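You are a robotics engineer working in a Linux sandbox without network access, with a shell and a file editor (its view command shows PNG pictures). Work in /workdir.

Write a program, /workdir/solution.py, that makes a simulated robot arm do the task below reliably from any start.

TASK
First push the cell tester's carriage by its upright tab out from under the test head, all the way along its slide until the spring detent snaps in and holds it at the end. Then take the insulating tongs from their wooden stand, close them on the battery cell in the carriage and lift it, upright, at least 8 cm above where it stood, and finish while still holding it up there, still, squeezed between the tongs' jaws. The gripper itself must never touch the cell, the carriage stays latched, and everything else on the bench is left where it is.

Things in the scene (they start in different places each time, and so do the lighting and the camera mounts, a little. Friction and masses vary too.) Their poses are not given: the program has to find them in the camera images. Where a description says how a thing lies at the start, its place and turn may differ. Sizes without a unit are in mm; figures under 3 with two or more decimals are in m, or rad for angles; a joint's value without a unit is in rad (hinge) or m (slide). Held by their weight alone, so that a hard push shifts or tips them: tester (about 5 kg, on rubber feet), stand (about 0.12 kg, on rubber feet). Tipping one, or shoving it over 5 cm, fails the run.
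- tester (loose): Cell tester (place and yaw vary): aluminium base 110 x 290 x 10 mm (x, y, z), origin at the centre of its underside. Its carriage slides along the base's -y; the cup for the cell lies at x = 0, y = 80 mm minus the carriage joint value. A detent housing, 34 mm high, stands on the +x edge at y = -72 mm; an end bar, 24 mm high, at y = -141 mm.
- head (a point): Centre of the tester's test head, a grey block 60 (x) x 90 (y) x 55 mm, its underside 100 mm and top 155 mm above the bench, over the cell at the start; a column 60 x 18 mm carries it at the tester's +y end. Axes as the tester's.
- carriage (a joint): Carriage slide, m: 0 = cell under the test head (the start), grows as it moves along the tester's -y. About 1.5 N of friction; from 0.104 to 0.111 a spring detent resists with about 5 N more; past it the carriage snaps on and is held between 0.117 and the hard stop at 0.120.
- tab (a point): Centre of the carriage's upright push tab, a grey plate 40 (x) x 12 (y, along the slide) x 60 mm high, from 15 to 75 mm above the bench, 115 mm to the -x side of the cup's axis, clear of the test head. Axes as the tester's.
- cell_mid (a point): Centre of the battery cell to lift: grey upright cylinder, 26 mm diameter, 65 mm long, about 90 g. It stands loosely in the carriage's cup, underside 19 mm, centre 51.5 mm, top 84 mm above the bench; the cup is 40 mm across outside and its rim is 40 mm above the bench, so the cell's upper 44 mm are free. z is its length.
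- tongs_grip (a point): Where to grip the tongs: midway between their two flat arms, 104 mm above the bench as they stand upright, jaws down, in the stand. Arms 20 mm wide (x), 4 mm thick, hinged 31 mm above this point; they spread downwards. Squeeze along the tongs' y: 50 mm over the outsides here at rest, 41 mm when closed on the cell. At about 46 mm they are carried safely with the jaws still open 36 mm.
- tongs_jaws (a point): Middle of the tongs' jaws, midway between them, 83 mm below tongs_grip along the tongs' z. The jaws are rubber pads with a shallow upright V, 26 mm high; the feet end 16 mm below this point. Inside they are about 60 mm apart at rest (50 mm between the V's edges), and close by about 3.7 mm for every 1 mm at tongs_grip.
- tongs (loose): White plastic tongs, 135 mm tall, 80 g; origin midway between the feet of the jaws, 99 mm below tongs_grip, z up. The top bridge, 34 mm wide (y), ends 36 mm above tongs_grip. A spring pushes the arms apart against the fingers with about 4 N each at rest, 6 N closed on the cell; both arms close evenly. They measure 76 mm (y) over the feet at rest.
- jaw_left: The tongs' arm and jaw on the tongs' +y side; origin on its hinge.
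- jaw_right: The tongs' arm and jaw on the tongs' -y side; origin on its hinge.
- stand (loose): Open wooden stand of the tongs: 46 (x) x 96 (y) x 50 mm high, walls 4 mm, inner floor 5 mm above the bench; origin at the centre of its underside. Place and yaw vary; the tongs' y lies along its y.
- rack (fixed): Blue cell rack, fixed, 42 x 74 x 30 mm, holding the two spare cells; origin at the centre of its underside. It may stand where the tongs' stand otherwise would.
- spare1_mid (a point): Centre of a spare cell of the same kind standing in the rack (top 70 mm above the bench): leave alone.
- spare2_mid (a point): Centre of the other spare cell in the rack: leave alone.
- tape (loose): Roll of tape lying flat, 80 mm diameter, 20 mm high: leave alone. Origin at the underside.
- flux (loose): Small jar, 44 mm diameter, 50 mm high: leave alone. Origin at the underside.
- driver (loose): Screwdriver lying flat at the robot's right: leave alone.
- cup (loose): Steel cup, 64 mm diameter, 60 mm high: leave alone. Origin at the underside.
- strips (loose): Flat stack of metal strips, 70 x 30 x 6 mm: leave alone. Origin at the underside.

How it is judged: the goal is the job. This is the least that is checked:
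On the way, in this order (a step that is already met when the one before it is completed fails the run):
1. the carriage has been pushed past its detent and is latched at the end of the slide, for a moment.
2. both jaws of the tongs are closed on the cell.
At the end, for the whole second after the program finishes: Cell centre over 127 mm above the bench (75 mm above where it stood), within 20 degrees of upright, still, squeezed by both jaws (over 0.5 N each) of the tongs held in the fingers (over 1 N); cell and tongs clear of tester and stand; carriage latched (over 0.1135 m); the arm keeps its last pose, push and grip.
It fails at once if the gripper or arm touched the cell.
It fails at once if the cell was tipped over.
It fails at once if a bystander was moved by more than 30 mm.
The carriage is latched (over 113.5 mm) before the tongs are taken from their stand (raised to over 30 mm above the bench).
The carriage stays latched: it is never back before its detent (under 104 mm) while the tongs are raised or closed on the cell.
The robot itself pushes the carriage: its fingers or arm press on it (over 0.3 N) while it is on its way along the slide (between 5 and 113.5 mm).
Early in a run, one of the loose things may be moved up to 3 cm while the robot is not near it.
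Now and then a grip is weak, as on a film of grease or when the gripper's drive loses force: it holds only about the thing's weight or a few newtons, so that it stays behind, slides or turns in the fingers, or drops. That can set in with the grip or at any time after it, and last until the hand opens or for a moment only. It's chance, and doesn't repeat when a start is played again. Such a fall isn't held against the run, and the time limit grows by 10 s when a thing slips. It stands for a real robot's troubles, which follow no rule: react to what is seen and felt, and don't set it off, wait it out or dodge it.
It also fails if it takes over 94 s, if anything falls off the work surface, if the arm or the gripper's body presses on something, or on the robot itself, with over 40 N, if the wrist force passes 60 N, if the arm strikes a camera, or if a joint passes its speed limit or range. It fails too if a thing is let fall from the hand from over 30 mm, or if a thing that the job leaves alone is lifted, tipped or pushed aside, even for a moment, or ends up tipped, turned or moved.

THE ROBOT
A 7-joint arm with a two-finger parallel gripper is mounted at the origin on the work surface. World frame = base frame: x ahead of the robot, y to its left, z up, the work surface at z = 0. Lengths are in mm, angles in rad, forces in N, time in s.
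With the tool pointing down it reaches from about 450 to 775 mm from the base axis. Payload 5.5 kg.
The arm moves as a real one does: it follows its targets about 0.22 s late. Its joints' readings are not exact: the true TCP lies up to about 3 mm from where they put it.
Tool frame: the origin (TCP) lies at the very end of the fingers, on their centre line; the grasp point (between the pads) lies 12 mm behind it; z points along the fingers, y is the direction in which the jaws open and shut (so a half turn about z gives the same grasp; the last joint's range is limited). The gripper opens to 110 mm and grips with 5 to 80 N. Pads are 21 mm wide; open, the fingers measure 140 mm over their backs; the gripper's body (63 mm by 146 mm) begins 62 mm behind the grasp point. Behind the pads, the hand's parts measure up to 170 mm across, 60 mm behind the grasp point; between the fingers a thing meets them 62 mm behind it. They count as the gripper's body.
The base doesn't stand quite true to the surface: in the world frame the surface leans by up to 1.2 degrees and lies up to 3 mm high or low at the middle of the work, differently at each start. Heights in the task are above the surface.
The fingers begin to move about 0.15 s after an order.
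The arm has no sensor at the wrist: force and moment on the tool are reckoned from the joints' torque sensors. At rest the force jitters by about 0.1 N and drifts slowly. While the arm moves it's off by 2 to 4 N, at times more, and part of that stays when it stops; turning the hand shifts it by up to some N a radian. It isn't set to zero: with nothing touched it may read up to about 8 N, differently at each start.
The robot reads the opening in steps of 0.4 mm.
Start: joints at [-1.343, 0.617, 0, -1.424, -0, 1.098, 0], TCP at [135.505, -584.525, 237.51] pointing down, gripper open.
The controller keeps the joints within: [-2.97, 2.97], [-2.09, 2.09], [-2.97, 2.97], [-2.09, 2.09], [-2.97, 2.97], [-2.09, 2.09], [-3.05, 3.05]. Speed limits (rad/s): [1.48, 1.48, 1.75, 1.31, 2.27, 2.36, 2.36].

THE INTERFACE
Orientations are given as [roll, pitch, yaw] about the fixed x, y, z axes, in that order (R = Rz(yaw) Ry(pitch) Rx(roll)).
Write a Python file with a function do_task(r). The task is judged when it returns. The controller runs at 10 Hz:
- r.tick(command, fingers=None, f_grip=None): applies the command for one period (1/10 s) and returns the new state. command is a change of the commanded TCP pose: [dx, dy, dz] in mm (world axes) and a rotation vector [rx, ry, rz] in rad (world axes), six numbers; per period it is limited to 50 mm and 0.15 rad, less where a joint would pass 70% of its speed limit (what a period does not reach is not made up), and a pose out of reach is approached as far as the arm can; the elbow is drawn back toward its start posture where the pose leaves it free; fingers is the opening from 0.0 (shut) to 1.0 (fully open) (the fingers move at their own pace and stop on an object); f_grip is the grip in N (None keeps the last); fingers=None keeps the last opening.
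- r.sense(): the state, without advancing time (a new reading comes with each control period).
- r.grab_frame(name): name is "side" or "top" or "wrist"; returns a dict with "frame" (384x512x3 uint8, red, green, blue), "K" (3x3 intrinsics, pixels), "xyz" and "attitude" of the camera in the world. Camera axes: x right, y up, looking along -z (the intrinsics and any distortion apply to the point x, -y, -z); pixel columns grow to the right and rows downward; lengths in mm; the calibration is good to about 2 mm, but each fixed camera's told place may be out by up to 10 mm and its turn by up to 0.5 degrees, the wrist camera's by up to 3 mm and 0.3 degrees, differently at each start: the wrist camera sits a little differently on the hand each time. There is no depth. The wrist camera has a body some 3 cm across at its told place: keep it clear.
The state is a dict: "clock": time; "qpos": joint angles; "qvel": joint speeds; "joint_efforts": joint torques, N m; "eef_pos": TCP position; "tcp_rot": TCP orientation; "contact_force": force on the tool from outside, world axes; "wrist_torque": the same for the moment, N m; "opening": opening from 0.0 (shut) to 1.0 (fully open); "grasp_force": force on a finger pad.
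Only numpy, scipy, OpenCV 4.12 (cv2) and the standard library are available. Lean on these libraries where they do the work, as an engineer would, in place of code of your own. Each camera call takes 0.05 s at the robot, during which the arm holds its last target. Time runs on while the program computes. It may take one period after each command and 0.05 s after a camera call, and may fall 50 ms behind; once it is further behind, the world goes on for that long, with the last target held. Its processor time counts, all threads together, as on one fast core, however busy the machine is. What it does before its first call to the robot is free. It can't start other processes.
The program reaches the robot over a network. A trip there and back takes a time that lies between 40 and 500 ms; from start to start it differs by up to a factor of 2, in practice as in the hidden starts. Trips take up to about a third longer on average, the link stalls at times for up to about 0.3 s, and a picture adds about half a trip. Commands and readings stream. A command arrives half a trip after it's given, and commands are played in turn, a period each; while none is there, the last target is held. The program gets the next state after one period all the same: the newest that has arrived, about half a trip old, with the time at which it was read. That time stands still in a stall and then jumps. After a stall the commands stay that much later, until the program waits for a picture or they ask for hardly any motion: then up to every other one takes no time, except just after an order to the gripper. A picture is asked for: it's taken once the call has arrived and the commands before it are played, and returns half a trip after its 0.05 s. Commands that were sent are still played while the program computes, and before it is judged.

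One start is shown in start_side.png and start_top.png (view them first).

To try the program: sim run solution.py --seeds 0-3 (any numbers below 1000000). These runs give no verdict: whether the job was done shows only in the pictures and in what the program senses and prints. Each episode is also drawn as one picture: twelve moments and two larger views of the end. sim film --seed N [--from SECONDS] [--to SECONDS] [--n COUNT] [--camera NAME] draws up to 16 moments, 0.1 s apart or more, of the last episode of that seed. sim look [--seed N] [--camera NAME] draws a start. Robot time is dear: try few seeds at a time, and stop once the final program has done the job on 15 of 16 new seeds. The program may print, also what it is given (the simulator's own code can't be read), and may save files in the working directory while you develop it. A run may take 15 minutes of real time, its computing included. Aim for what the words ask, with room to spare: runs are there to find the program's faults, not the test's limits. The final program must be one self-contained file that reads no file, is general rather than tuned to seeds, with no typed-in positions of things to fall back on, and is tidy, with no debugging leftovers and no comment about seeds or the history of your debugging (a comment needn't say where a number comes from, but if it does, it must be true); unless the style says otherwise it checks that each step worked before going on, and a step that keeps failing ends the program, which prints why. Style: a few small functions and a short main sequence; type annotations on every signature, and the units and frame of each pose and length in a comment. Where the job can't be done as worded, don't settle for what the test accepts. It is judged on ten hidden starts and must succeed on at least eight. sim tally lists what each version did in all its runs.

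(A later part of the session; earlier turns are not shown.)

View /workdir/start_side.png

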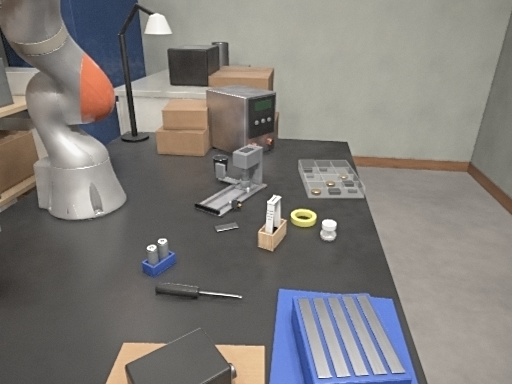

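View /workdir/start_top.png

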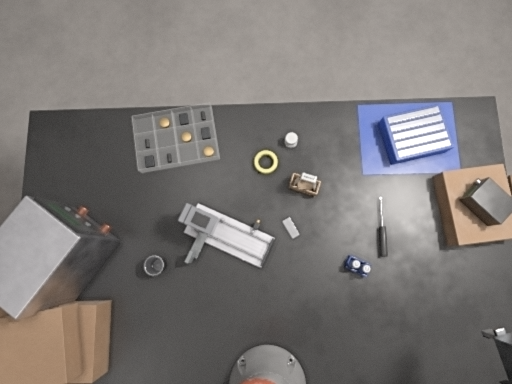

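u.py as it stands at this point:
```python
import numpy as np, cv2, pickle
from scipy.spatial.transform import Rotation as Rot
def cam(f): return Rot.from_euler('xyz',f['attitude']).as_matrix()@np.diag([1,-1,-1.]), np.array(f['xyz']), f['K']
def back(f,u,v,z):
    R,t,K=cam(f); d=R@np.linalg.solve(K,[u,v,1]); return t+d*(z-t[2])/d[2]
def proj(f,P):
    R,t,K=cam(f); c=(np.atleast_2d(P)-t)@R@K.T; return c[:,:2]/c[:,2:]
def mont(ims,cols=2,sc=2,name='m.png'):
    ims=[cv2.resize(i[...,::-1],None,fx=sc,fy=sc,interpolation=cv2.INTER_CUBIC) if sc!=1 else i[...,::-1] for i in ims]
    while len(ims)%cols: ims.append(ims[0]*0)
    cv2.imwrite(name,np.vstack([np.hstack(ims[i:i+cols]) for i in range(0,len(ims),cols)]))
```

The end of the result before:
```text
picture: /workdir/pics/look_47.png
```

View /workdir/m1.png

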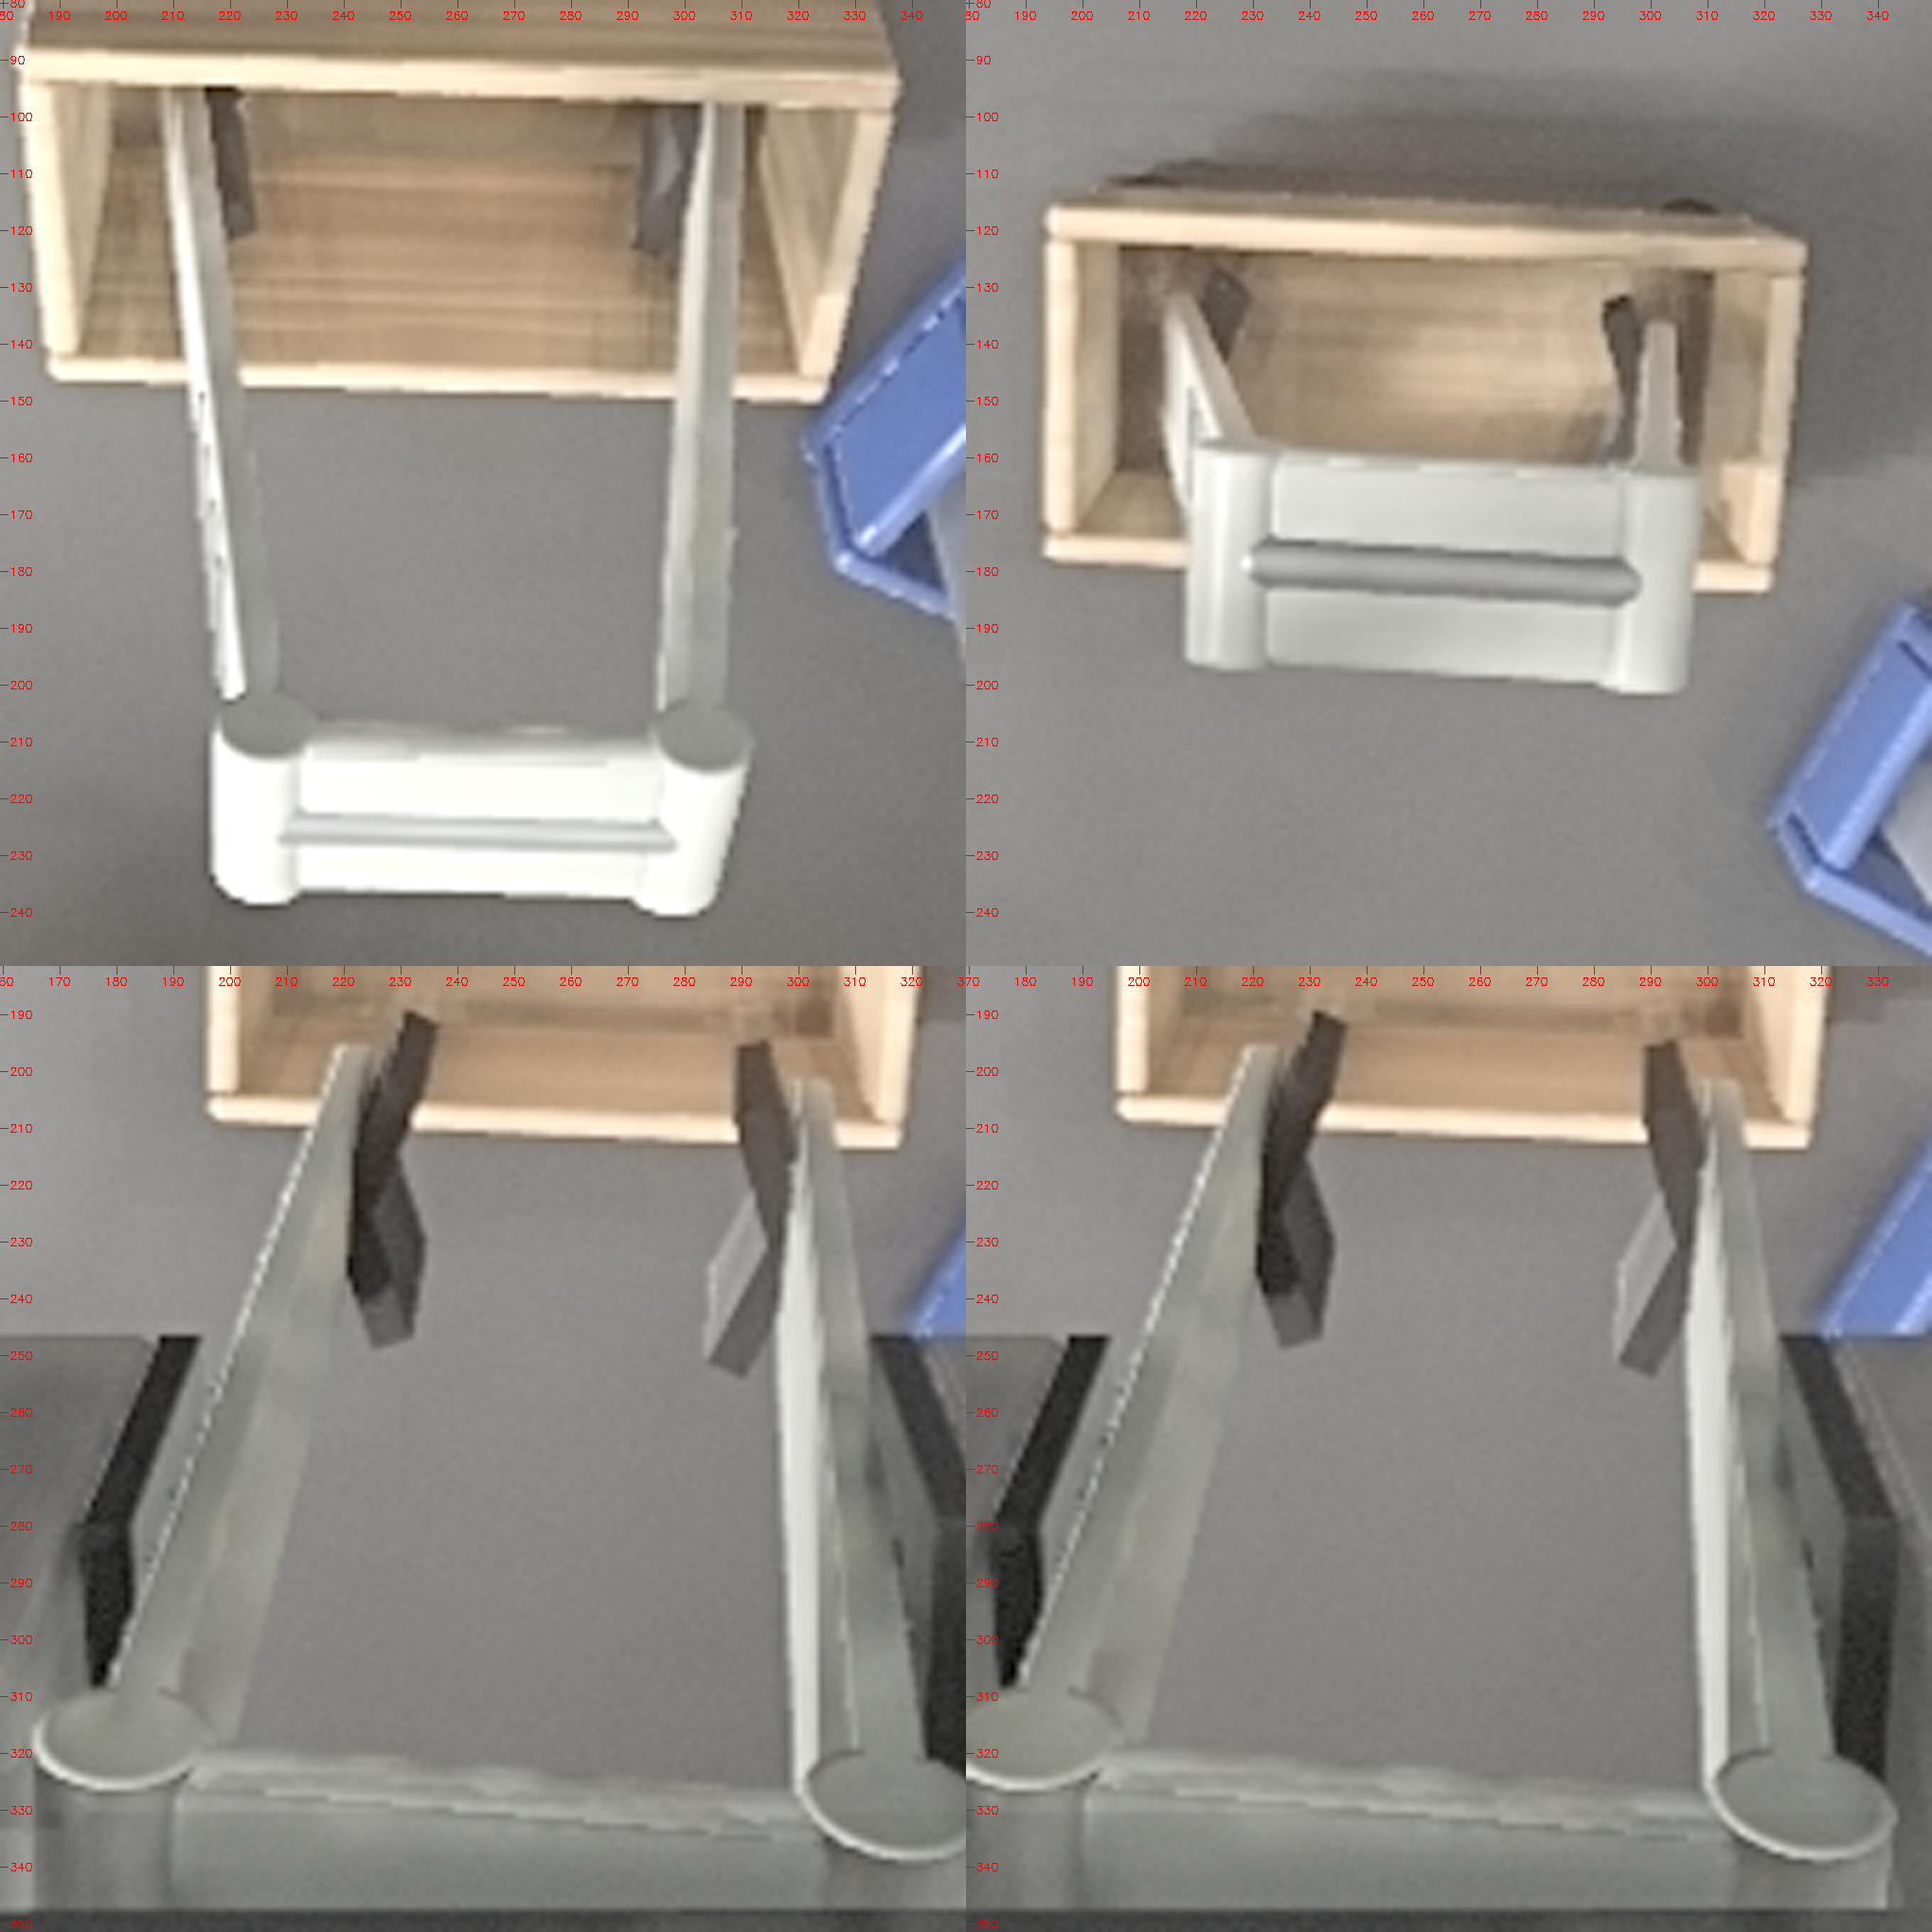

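```bash
cd /workdir; python3 -c "
import cv2,numpy as np
im=[cv2.imread(f'pics/look_{i}.png')[80:320,100:420] for i in range(8,48)]
cv2.imwrite('m.png',np.vstack([np.hstack(im[i:i+6]) for i in range(0,36,6)]))"
```

View /workdir/m.png

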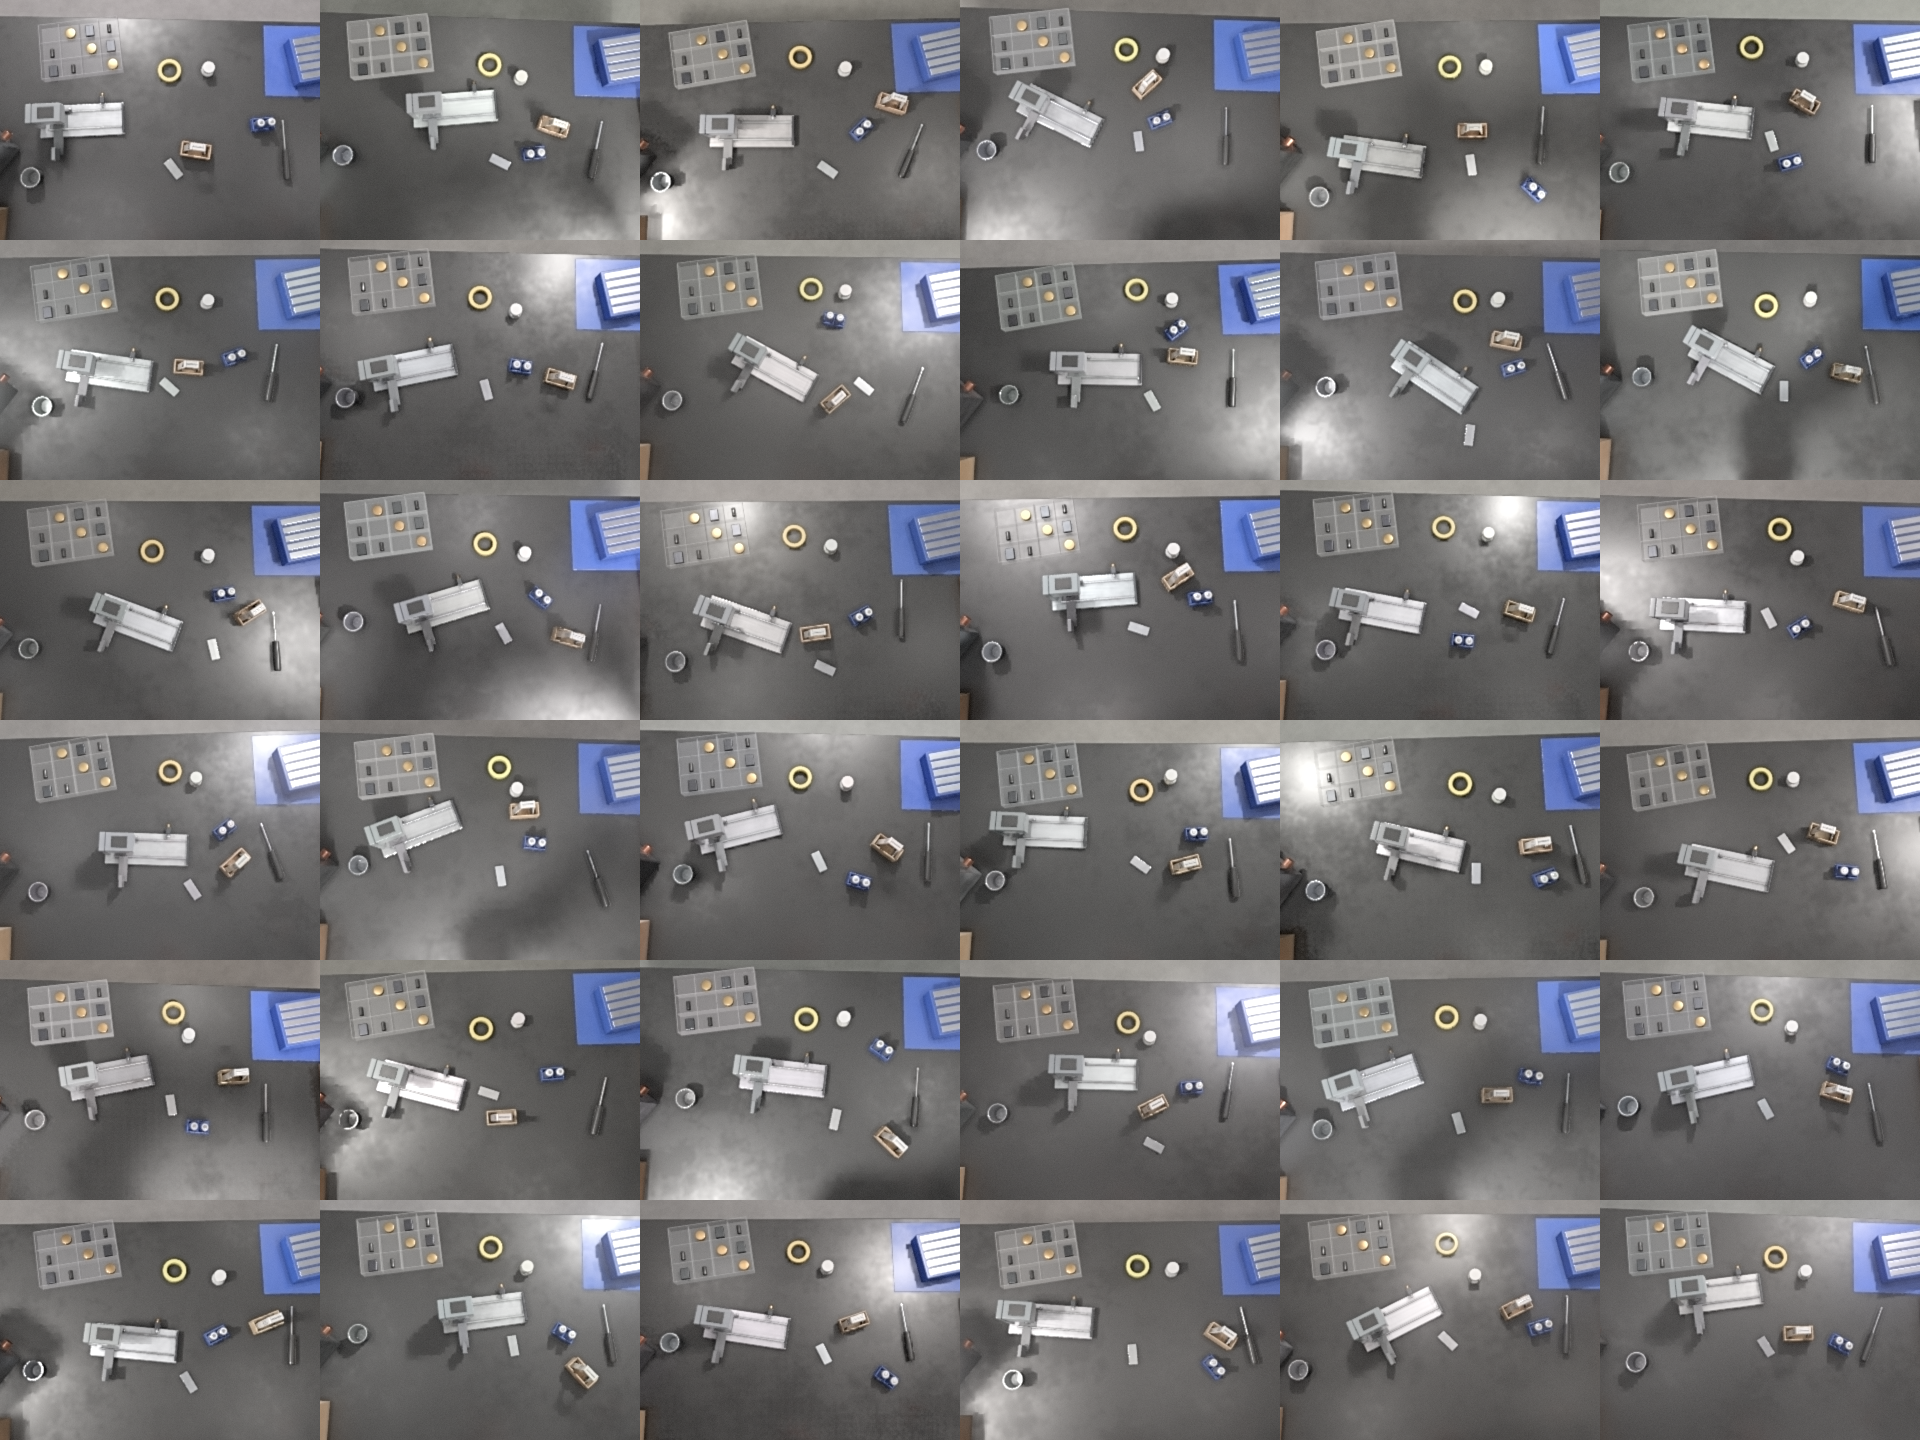

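```bash
cd /workdir; cat > tri.py <<'E'
from u import *
o,l=pickle.load(open('data/ex1.pkl','rb'))
def tri(obs):
    A=np.zeros((3,3));b=np.zeros(3);L=[]
    for i,u,v in obs:
        R,t,K=cam(o[i][1]); d=R@np.linalg.solve(K,[u,v,1]);d/=np.linalg.norm(d);M=np.eye(3)-np.outer(d,d);A+=M;b+=M@t;L.append((M,t))
    p=np.linalg.solve(A,b);return p,[round(np.linalg.norm(M@(p-t)),1) for M,t in L]
def tool(i,u,v,axis,val):
    f,s=o[i][1:];R,t,K=cam(f);T=Rot.from_euler('xyz',s['tcp_rot']).as_matrix()
    d=T.T@R@np.linalg.solve(K,[u,v,1]);t=T.T@(t-s['eef_pos']);return np.round(t+d*(val-t[axis])/d[axis],1)
h=lambda u,v:(u/2-.25,v/2-.25)
print('pads open',o[0][2]['opening']*110)
for p in [(226,494),(237,590),(168,561),(179,671),(152,561),(162,671),(211,494),(152,495),(791,493),(781,588),(847,559),(835,668),(864,559),(866,492)]:
    print(p,'z=0',tool(0,*h(*p),2,0),'x=-10.5',tool(0,*h(*p),0,-10.5),'x=10.5',tool(0,*h(*p),0,10.5))
print('closed')
for p in [(432,494),(587,494),(493,494),(524,494),(491,561),(526,561),(491,671),(526,671),(386,695),(632,695)]:
    print(p,'z=0',tool(6,*h(*p),2,0),'x=-10.5',tool(6,*h(*p),0,-10.5))
print('knuckle caps',tri([(1,226.5,207),(14,(1438-1024)/2,634/2),(13,228,203.5)]),tri([(1,303.5,209.3),(14,(1706-1024)/2,648/2),(13,297.5,207)]))
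for p in [(181.5,317.5),(319.5,329),(166,317.5),(197,317.5)]: print(tool(16,*p,2,-43),tool(16,*p,0,-11))
E
python3 tri.py
```

```text
pads open 109.83076923076922
(226, 494) z=0 [-9.1 58.   0. ] x=-10.5 [-10.5  56.7  -3.2] x=10.5 [10.5 76.1 44.3]
(237, 590) z=0 [12.1 57.9  0. ] x=-10.5 [-10.5  42.5 -37.9] x=10.5 [10.5 56.9 -2.7]
(168, 561) z=0 [ 5.5 71.2  0. ] x=-10.5 [-10.5  56.5 -29.2] x=10.5 [10.5 75.8  9.1]
(179, 671) z=0 [31.3 72.1  0. ] x=-10.5 [-10.5  43.  -56.8] x=10.5 [ 10.5  57.7 -28.3]
(152, 561) z=0 [ 5.5 74.4  0. ] x=-10.5 [-10.5  59.  -29.2] x=10.5 [10.5 79.2  9.1]
(162, 671) z=0 [31.3 75.7  0. ] x=-10.5 [-10.5  45.1 -56.8] x=10.5 [ 10.5  60.5 -28.3]
(211, 494) z=0 [-9.1 60.9  0. ] x=-10.5 [-10.5  59.5  -3.2] x=10.5 [10.5 80.  44.3]
(152, 495) z=0 [-8.9 72.5  0. ] x=-10.5 [-10.5  70.7  -3.6] x=10.5 [10.5 95.  43.7]
(791, 493) z=0 [ -9.1 -52.9   0. ] x=-10.5 [-10.5 -51.7  -3.1] x=10.5 [ 10.5 -70.4  44.4]
(781, 588) z=0 [ 11.8 -52.9   0. ] x=-10.5 [-10.5 -38.1 -37.6] x=10.5 [ 10.5 -52.   -2.2]
(847, 559) z=0 [  5.3 -65.6   0. ] x=-10.5 [-10.5 -51.5 -28.9] x=10.5 [ 10.5 -70.2   9.5]
(835, 668) z=0 [ 30.8 -66.1   0. ] x=-10.5 [-10.5 -38.4 -56.4] x=10.5 [ 10.5 -52.5 -27.7]
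(864, 559) z=0 [  5.3 -69.    0. ] x=-10.5 [-10.5 -54.2 -28.9] x=10.5 [ 10.5 -73.9   9.5]
(866, 492) z=0 [ -9.3 -67.6   0. ] x=-10.5 [-10.5 -66.2  -2.7] x=10.5 [ 10.5 -90.1  44.9]
closed
(432, 494) z=0 [-9.  17.5  0. ] x=-10.5 [-10.5  17.2  -3.3]
(587, 494) z=0 [ -9.  -12.9   0. ] x=-10.5 [-10.5 -12.5  -3.4]
(493, 494) z=0 [-9.   5.6  0. ] x=-10.5 [-10.5   5.5  -3.4]
(524, 494) z=0 [-9.  -0.5  0. ] x=-10.5 [-10.5  -0.5  -3.4]
(491, 561) z=0 [5.6 6.1 0. ] x=-10.5 [-10.5   5.1 -29.3]
(526, 561) z=0 [ 5.6 -1.   0. ] x=-10.5 [-10.5  -0.4 -29.3]
(491, 671) z=0 [31.4  6.3  0. ] x=-10.5 [-10.5   4.4 -56.9]
(526, 671) z=0 [31.4 -1.   0. ] x=-10.5 [-10.5   0.1 -56.9]
(386, 695) z=0 [37.3 28.8  0. ] x=-10.5 [-10.5  16.7 -61.3]
(632, 695) z=0 [ 37.4 -23.6   0. ] x=-10.5 [-10.5 -12.4 -61.4]
knuckle caps (array([ 531.64215984, -144.241139  ,  134.89638977]), [np.float64(0.1), np.float64(0.8), np.float64(0.9)]) (array([ 549.12859601, -178.60290682,  135.22061845]), [np.float64(0.2), np.float64(0.6), np.float64(0.5)])
[ -6.2  23.  -43. ] [-11.   21.4 -50.1]
[ -2.3 -16.6 -43. ] [-11.  -14.2 -55.1]
[ -6.2  27.5 -43. ] [-11.   25.5 -50.1]
[ -6.2  18.6 -43. ] [-11.   17.3 -50.1]
```

```bash
cd /workdir; cat > vis.py <<'E'
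from __future__ import annotations

from dataclasses import dataclass, replace
from itertools import product
from typing import Any, Callable, Sequence

import cv2
import numpy as np
from scipy.spatial.transform import Rotation

Array = np.ndarray
Numbers = Sequence[float] | Array


# ------------------------------------------------------------------ poses

def pose(xyz: Numbers = (0, 0, 0), rpy: Numbers = (0, 0, 0)) -> Array:
    """Pose from a position (mm) and roll, pitch, yaw (rad), both in the parent frame."""
    result = np.eye(4)
    result[:3, :3], result[:3, 3] = Rotation.from_euler("xyz", rpy).as_matrix(), xyz
    return result


def carry(frame: Array, points: Numbers) -> Array:
    """Points (mm) given in `frame`, expressed in that frame's parent."""
    return np.asarray(points, float) @ frame[:3, :3].T + frame[:3, 3]


def yaw_of(frame: Array) -> float:
    """Heading (rad) of a pose's y axis about the parent's z; 0 along the parent's y."""
    return float(np.arctan2(-frame[0, 1], frame[1, 1]))


# ------------------------------------------------------------------ edge models

@dataclass
class Shape:
    """Points on a thing's edges (mm), their unit tangents, and the boxes that hide them."""
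    points: Array
    tangents: Array
    solids: list[tuple[Array, Array]]  # (pose, half size in mm), in the points' frame

    def at(self, frame: Array) -> Shape:
        """This shape, given in `frame`, expressed in that frame's parent."""
        return Shape(carry(frame, self.points), self.tangents @ frame[:3, :3].T,
                     [(frame @ centre, half) for centre, half in self.solids])


def join(*parts: Shape) -> Shape:
    """One shape of several that are given in the same frame."""
    return Shape(np.vstack([p.points for p in parts]), np.vstack([p.tangents for p in parts]),
                 [solid for p in parts for solid in p.solids])


def box(centre: Numbers, size: Numbers, gap: float = 5.0) -> Shape:
    """Solid box with an edge point about every `gap`; all in mm, in the thing's frame."""
    half, points, tangents = np.array(size) / 2, [], []
    for axis, a, b in product(range(3), (-1, 1), (-1, 1)):
        count = max(1, round(size[axis] / gap))
        edge = np.tile(np.roll([0.0, a, b], axis), (count, 1))
        edge[:, axis] = (2 * np.arange(count) + 1) / count - 1
        points.append(edge * half + centre)
        tangents.append(np.tile(np.eye(3)[axis], (count, 1)))
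    return Shape(np.vstack(points), np.vstack(tangents), [(pose(centre), half)])


def ring(frame: Array, radius: float, count: int) -> Shape:
    """Circle (radius in mm) about the z axis of `frame`, a pose in the thing's frame."""
    angle = np.linspace(0, 2 * np.pi, count, endpoint=False)
    c, s = np.cos(angle), np.sin(angle)
    return Shape(radius * np.c_[c, s, 0 * c], np.c_[-s, c, 0 * c], []).at(frame)


def tester_shape(slide: float) -> Shape:
    """The tester in its own frame (mm), its carriage `slide` mm along the slide."""
    y = 80 - slide
    return join(box((0, 0, 5), (110, 290, 10), 7), box((0, -141, 17), (100, 8, 14), 10),
                box((0, 80, 127.5), (60, 90, 55), 8), box((0, 134, 82.5), (60, 18, 145), 10),
                box((0, 80, 155.5), (40, 50, 1), 7), box((62, -72, 25), (24, 16, 18), 7),
                box((-115, y, 45), (40, 12, 60), 4), box((-70, y, 17), (80, 30, 4), 5))


def stand_shape(_: float) -> Shape:
    """The stand's four walls in its own frame (mm)."""
    return join(*[box((21 * s, 0, 25.5), (4, 96, 49), 4) for s in (-1, 1)],
                *[box((0, 46 * s, 25.5), (38, 4, 49), 4) for s in (-1, 1)])


def cell_shape(_: float) -> Shape:
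    """The cell's top face (mm), origin at its centre: the rim and the terminal."""
    return join(ring(pose(), 12.2, 48), ring(pose(), 6.0, 24))


def tongs_shape(closure: float) -> Shape:
    """The tongs in their own frame (mm), each jaw `closure` mm nearer the middle than at rest."""
    half = join(
        box((0, 0, -64), (20, 4, 128), 3),
        *[box((0, 0, 0), (14, 3, 26), 3).at(pose((6.5 * s, -5.5, -114), (0, 0, -0.35 * s)))
          for s in (-1, 1)],
        *[ring(pose((11 * s, 0, 0), (0, np.pi / 2, 0)), 4.4, 20) for s in (-1, 1)],
    ).at(pose((0, 19.3, 130), (0.125 - closure / 114, 0, 0)))
    return join(half, half.at(pose(rpy=(0, 0, np.pi))), box((0, 0, 131), (20, 32, 6), 2),
                box((0, 0, 134.5), (3.5, 32, 1), 2))


def finger_shape(opening: float) -> Shape:
    """Pads and fingers in the tool frame (mm) at an opening (mm)."""
    return join(*[box((0, s * (opening / 2 + 1.5), -13), (21, 3, 26), 1.5) for s in (-1, 1)],
                *[box((0, s * (opening / 2 + 9), -40), (21, 12, 80), 4) for s in (-1, 1)])


# ------------------------------------------------------------------ fitting models to pictures

@dataclass
class View:
    """A picture with its intrinsics (pixels), camera pose and the boxes that block its sight."""
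    image: Array
    K: Array
    camera: Array  # world frame; x right, y down, z ahead
    solids: list[tuple[Array, Array]]  # (world pose, half size in mm)

    def project(self, points: Array) -> Array:
        """Pixels of world points (mm)."""
        rays = (points - self.camera[:3, 3]) @ self.camera[:3, :3] @ self.K.T
        return rays[..., :2] / rays[..., 2:]


@dataclass
class Fit:
    """A thing's world pose, its joint value (mm) and the share of its edges found there."""
    pose: Array
    joint: float = 0.0
    share: float = 0.0


def seen_edges(view: View, shape: Shape) -> tuple[Array, Array, Array]:
    """Indices, pixels and image normals of the unhidden edge points of a shape in the world."""
    pixels = view.project(shape.points)
    along = view.project(shape.points + shape.tangents) - pixels
    length = np.linalg.norm(along, axis=1) + 1e-9
    seen = np.all((pixels > 4) & (pixels < np.array(view.image.shape[1::-1]) - 5), axis=1)
    seen &= length > 0.2 * np.median(length)
    for centre, half in shape.solids + view.solids:
        inverse, inner = np.linalg.inv(centre), half - 0.2
        eye = carry(inverse, view.camera[:3, 3])
        ray = carry(inverse, shape.points) - eye + 1e-9
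        a, b = (-inner - eye) / ray, (inner - eye) / ray
        enter, leave = np.minimum(a, b).max(axis=1), np.maximum(a, b).min(axis=1)
        seen &= (enter > leave) | (enter > 1) | (leave < 0)
    normals = along[:, ::-1] * (1, -1) / length[:, None]
    return np.flatnonzero(seen), pixels[seen], normals[seen]


def edge_maps(image: Array, blur: float) -> Array:
    """Edge strength, 0 to 1, for each of 12 normal directions, blurred by `blur` pixels."""
    gx, gy = (cv2.Sobel(image, cv2.CV_32F, *d, scale=1 / 8) for d in ((1, 0), (0, 1)))
    xx, xy, yy = (cv2.transform(a * b, np.ones((1, 3)) / 3) for a, b in ((gx, gx), (gx, gy), (gy, gy)))
    strength = (xx + yy) / (xx + yy + EDGE ** 2)
    norm = cv2.magnitude(xx - yy, 2 * xy) + 1e-9
    c, s = (xx - yy) / norm, 2 * xy / norm
    maps = []
    for angle in np.arange(12) * np.pi / 6:
        match = np.maximum(c * np.float32(np.cos(angle)) + s * np.float32(np.sin(angle)) - 0.6, 0)
        maps.append(cv2.GaussianBlur(strength * match / 0.4, (0, 0), blur))
    return np.array(maps)

EDGE = 0.03

def search(view: View, shape: Shape, guess: Array, reach: Numbers, step: Numbers) -> Array:
    """World pose that best matches the picture's edges, on a grid about the world pose `guess`.

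    `reach` and `step` give the grid in the guess's frame: x, y, z (mm) and yaw (rad).
    """
    scale = view.K[0, 0] / np.linalg.norm(guess[:3, 3] - view.camera[:3, 3])  # pixels per mm
    maps = edge_maps(view.image, max(0.7, 0.6 * step[0] * scale))
    *axes, yaws = (s * np.arange(-round(r / s), round(r / s) + 1) for r, s in zip(reach, step))
    shifts = np.array(list(product(*axes)))
    to_image = view.camera[:3, :3] @ view.K.T
    offsets = (shifts @ guess[:3, :3].T @ to_image).astype(np.float32).T[:, :, None]
    best_score, best = -1.0, guess
    for yaw in yaws:
        placed = shape.at(guess @ pose(rpy=(0, 0, yaw)))
        index, _, normals = seen_edges(view, placed)
        if len(index) < 20:
            continue
        thin = slice(None, None, 1 + len(index) // 150)
        bins = np.round(np.arctan2(normals[thin, 1], normals[thin, 0]) * 12 / np.pi).astype(int) % 12
        rays = ((placed.points[index[thin]] - view.camera[:3, 3]) @ to_image).astype(np.float32).T
        u, v, w = rays[:, None, :] + offsets
        rows = np.clip(v / w, 0, maps.shape[1] - 1) + (bins * maps.shape[1]).astype(np.float32)
        scores = cv2.remap(maps.reshape(-1, maps.shape[2]), u / w, rows, cv2.INTER_LINEAR).mean(axis=1)
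        if scores.max() > best_score:
            best_score, best = scores.max(), guess @ pose(shifts[scores.argmax()], (0, 0, yaw))
    return best


def nearest_edges(image: Array, pixels: Array, normals: Array, reach: float) -> tuple[Array, Array]:
    """Distance (pixels) along each normal to the best edge within `reach`, and its weight, 0 to 1."""
    steps = np.arange(-reach - 0.5, reach + 0.51, 0.25)
    line = pixels[:, None] + steps[:, None] * normals[:, None]
    tangents = (normals[:, ::-1] * (1, -1))[:, None]
    profile = sum(cv2.remap(image, (line + t * tangents).astype(np.float32), None, cv2.INTER_CUBIC)
                  for t in (-1, 0, 1)) / 3
    slope = np.sqrt(np.mean((profile[:, 4:] - profile[:, :-4]) ** 2, axis=2))
    steps = steps[3:-3]
    peaks = slope[:, 1:-1] * (slope[:, 1:-1] >= np.maximum(slope[:, :-2], slope[:, 2:]))
    pick = np.argmax(peaks * np.exp(-(steps / reach) ** 2), axis=1)
    strength = peaks[np.arange(len(pick)), pick] ** 2
    return steps[pick], strength / (strength + EDGE ** 2)


def refine(view: View, model: Callable[[float], Shape], guess: Fit, spread: Numbers,
           reaches: Numbers = (4, 4, 3, 3, 2, 2, 2)) -> Fit:
    """Robust least-squares fit of a model's edges to the picture's, starting from `guess`.

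    `spread` is how far the guess may be out, in its own frame: x, y, z (mm), roll, pitch,
    yaw (rad) and the joint (mm). `reaches` is the search distance (pixels) of each round.
    """
    spread, change, share = np.asarray(spread, float), np.zeros(7), 0.0
    shape = model(guess.joint)
    motion = model(guess.joint + 1).points - shape.points  # mm per mm of the joint

    def place(x: Array) -> Shape:
        """The model in the world after the change x, ordered as `spread`."""
        moved = replace(shape, points=shape.points + x[6] * motion)
        return moved.at(guess.pose @ pose(x[:3], x[3:6]))

    for reach in reaches:
        shape = model(guess.joint + change[6])
        ...
E
echo
```

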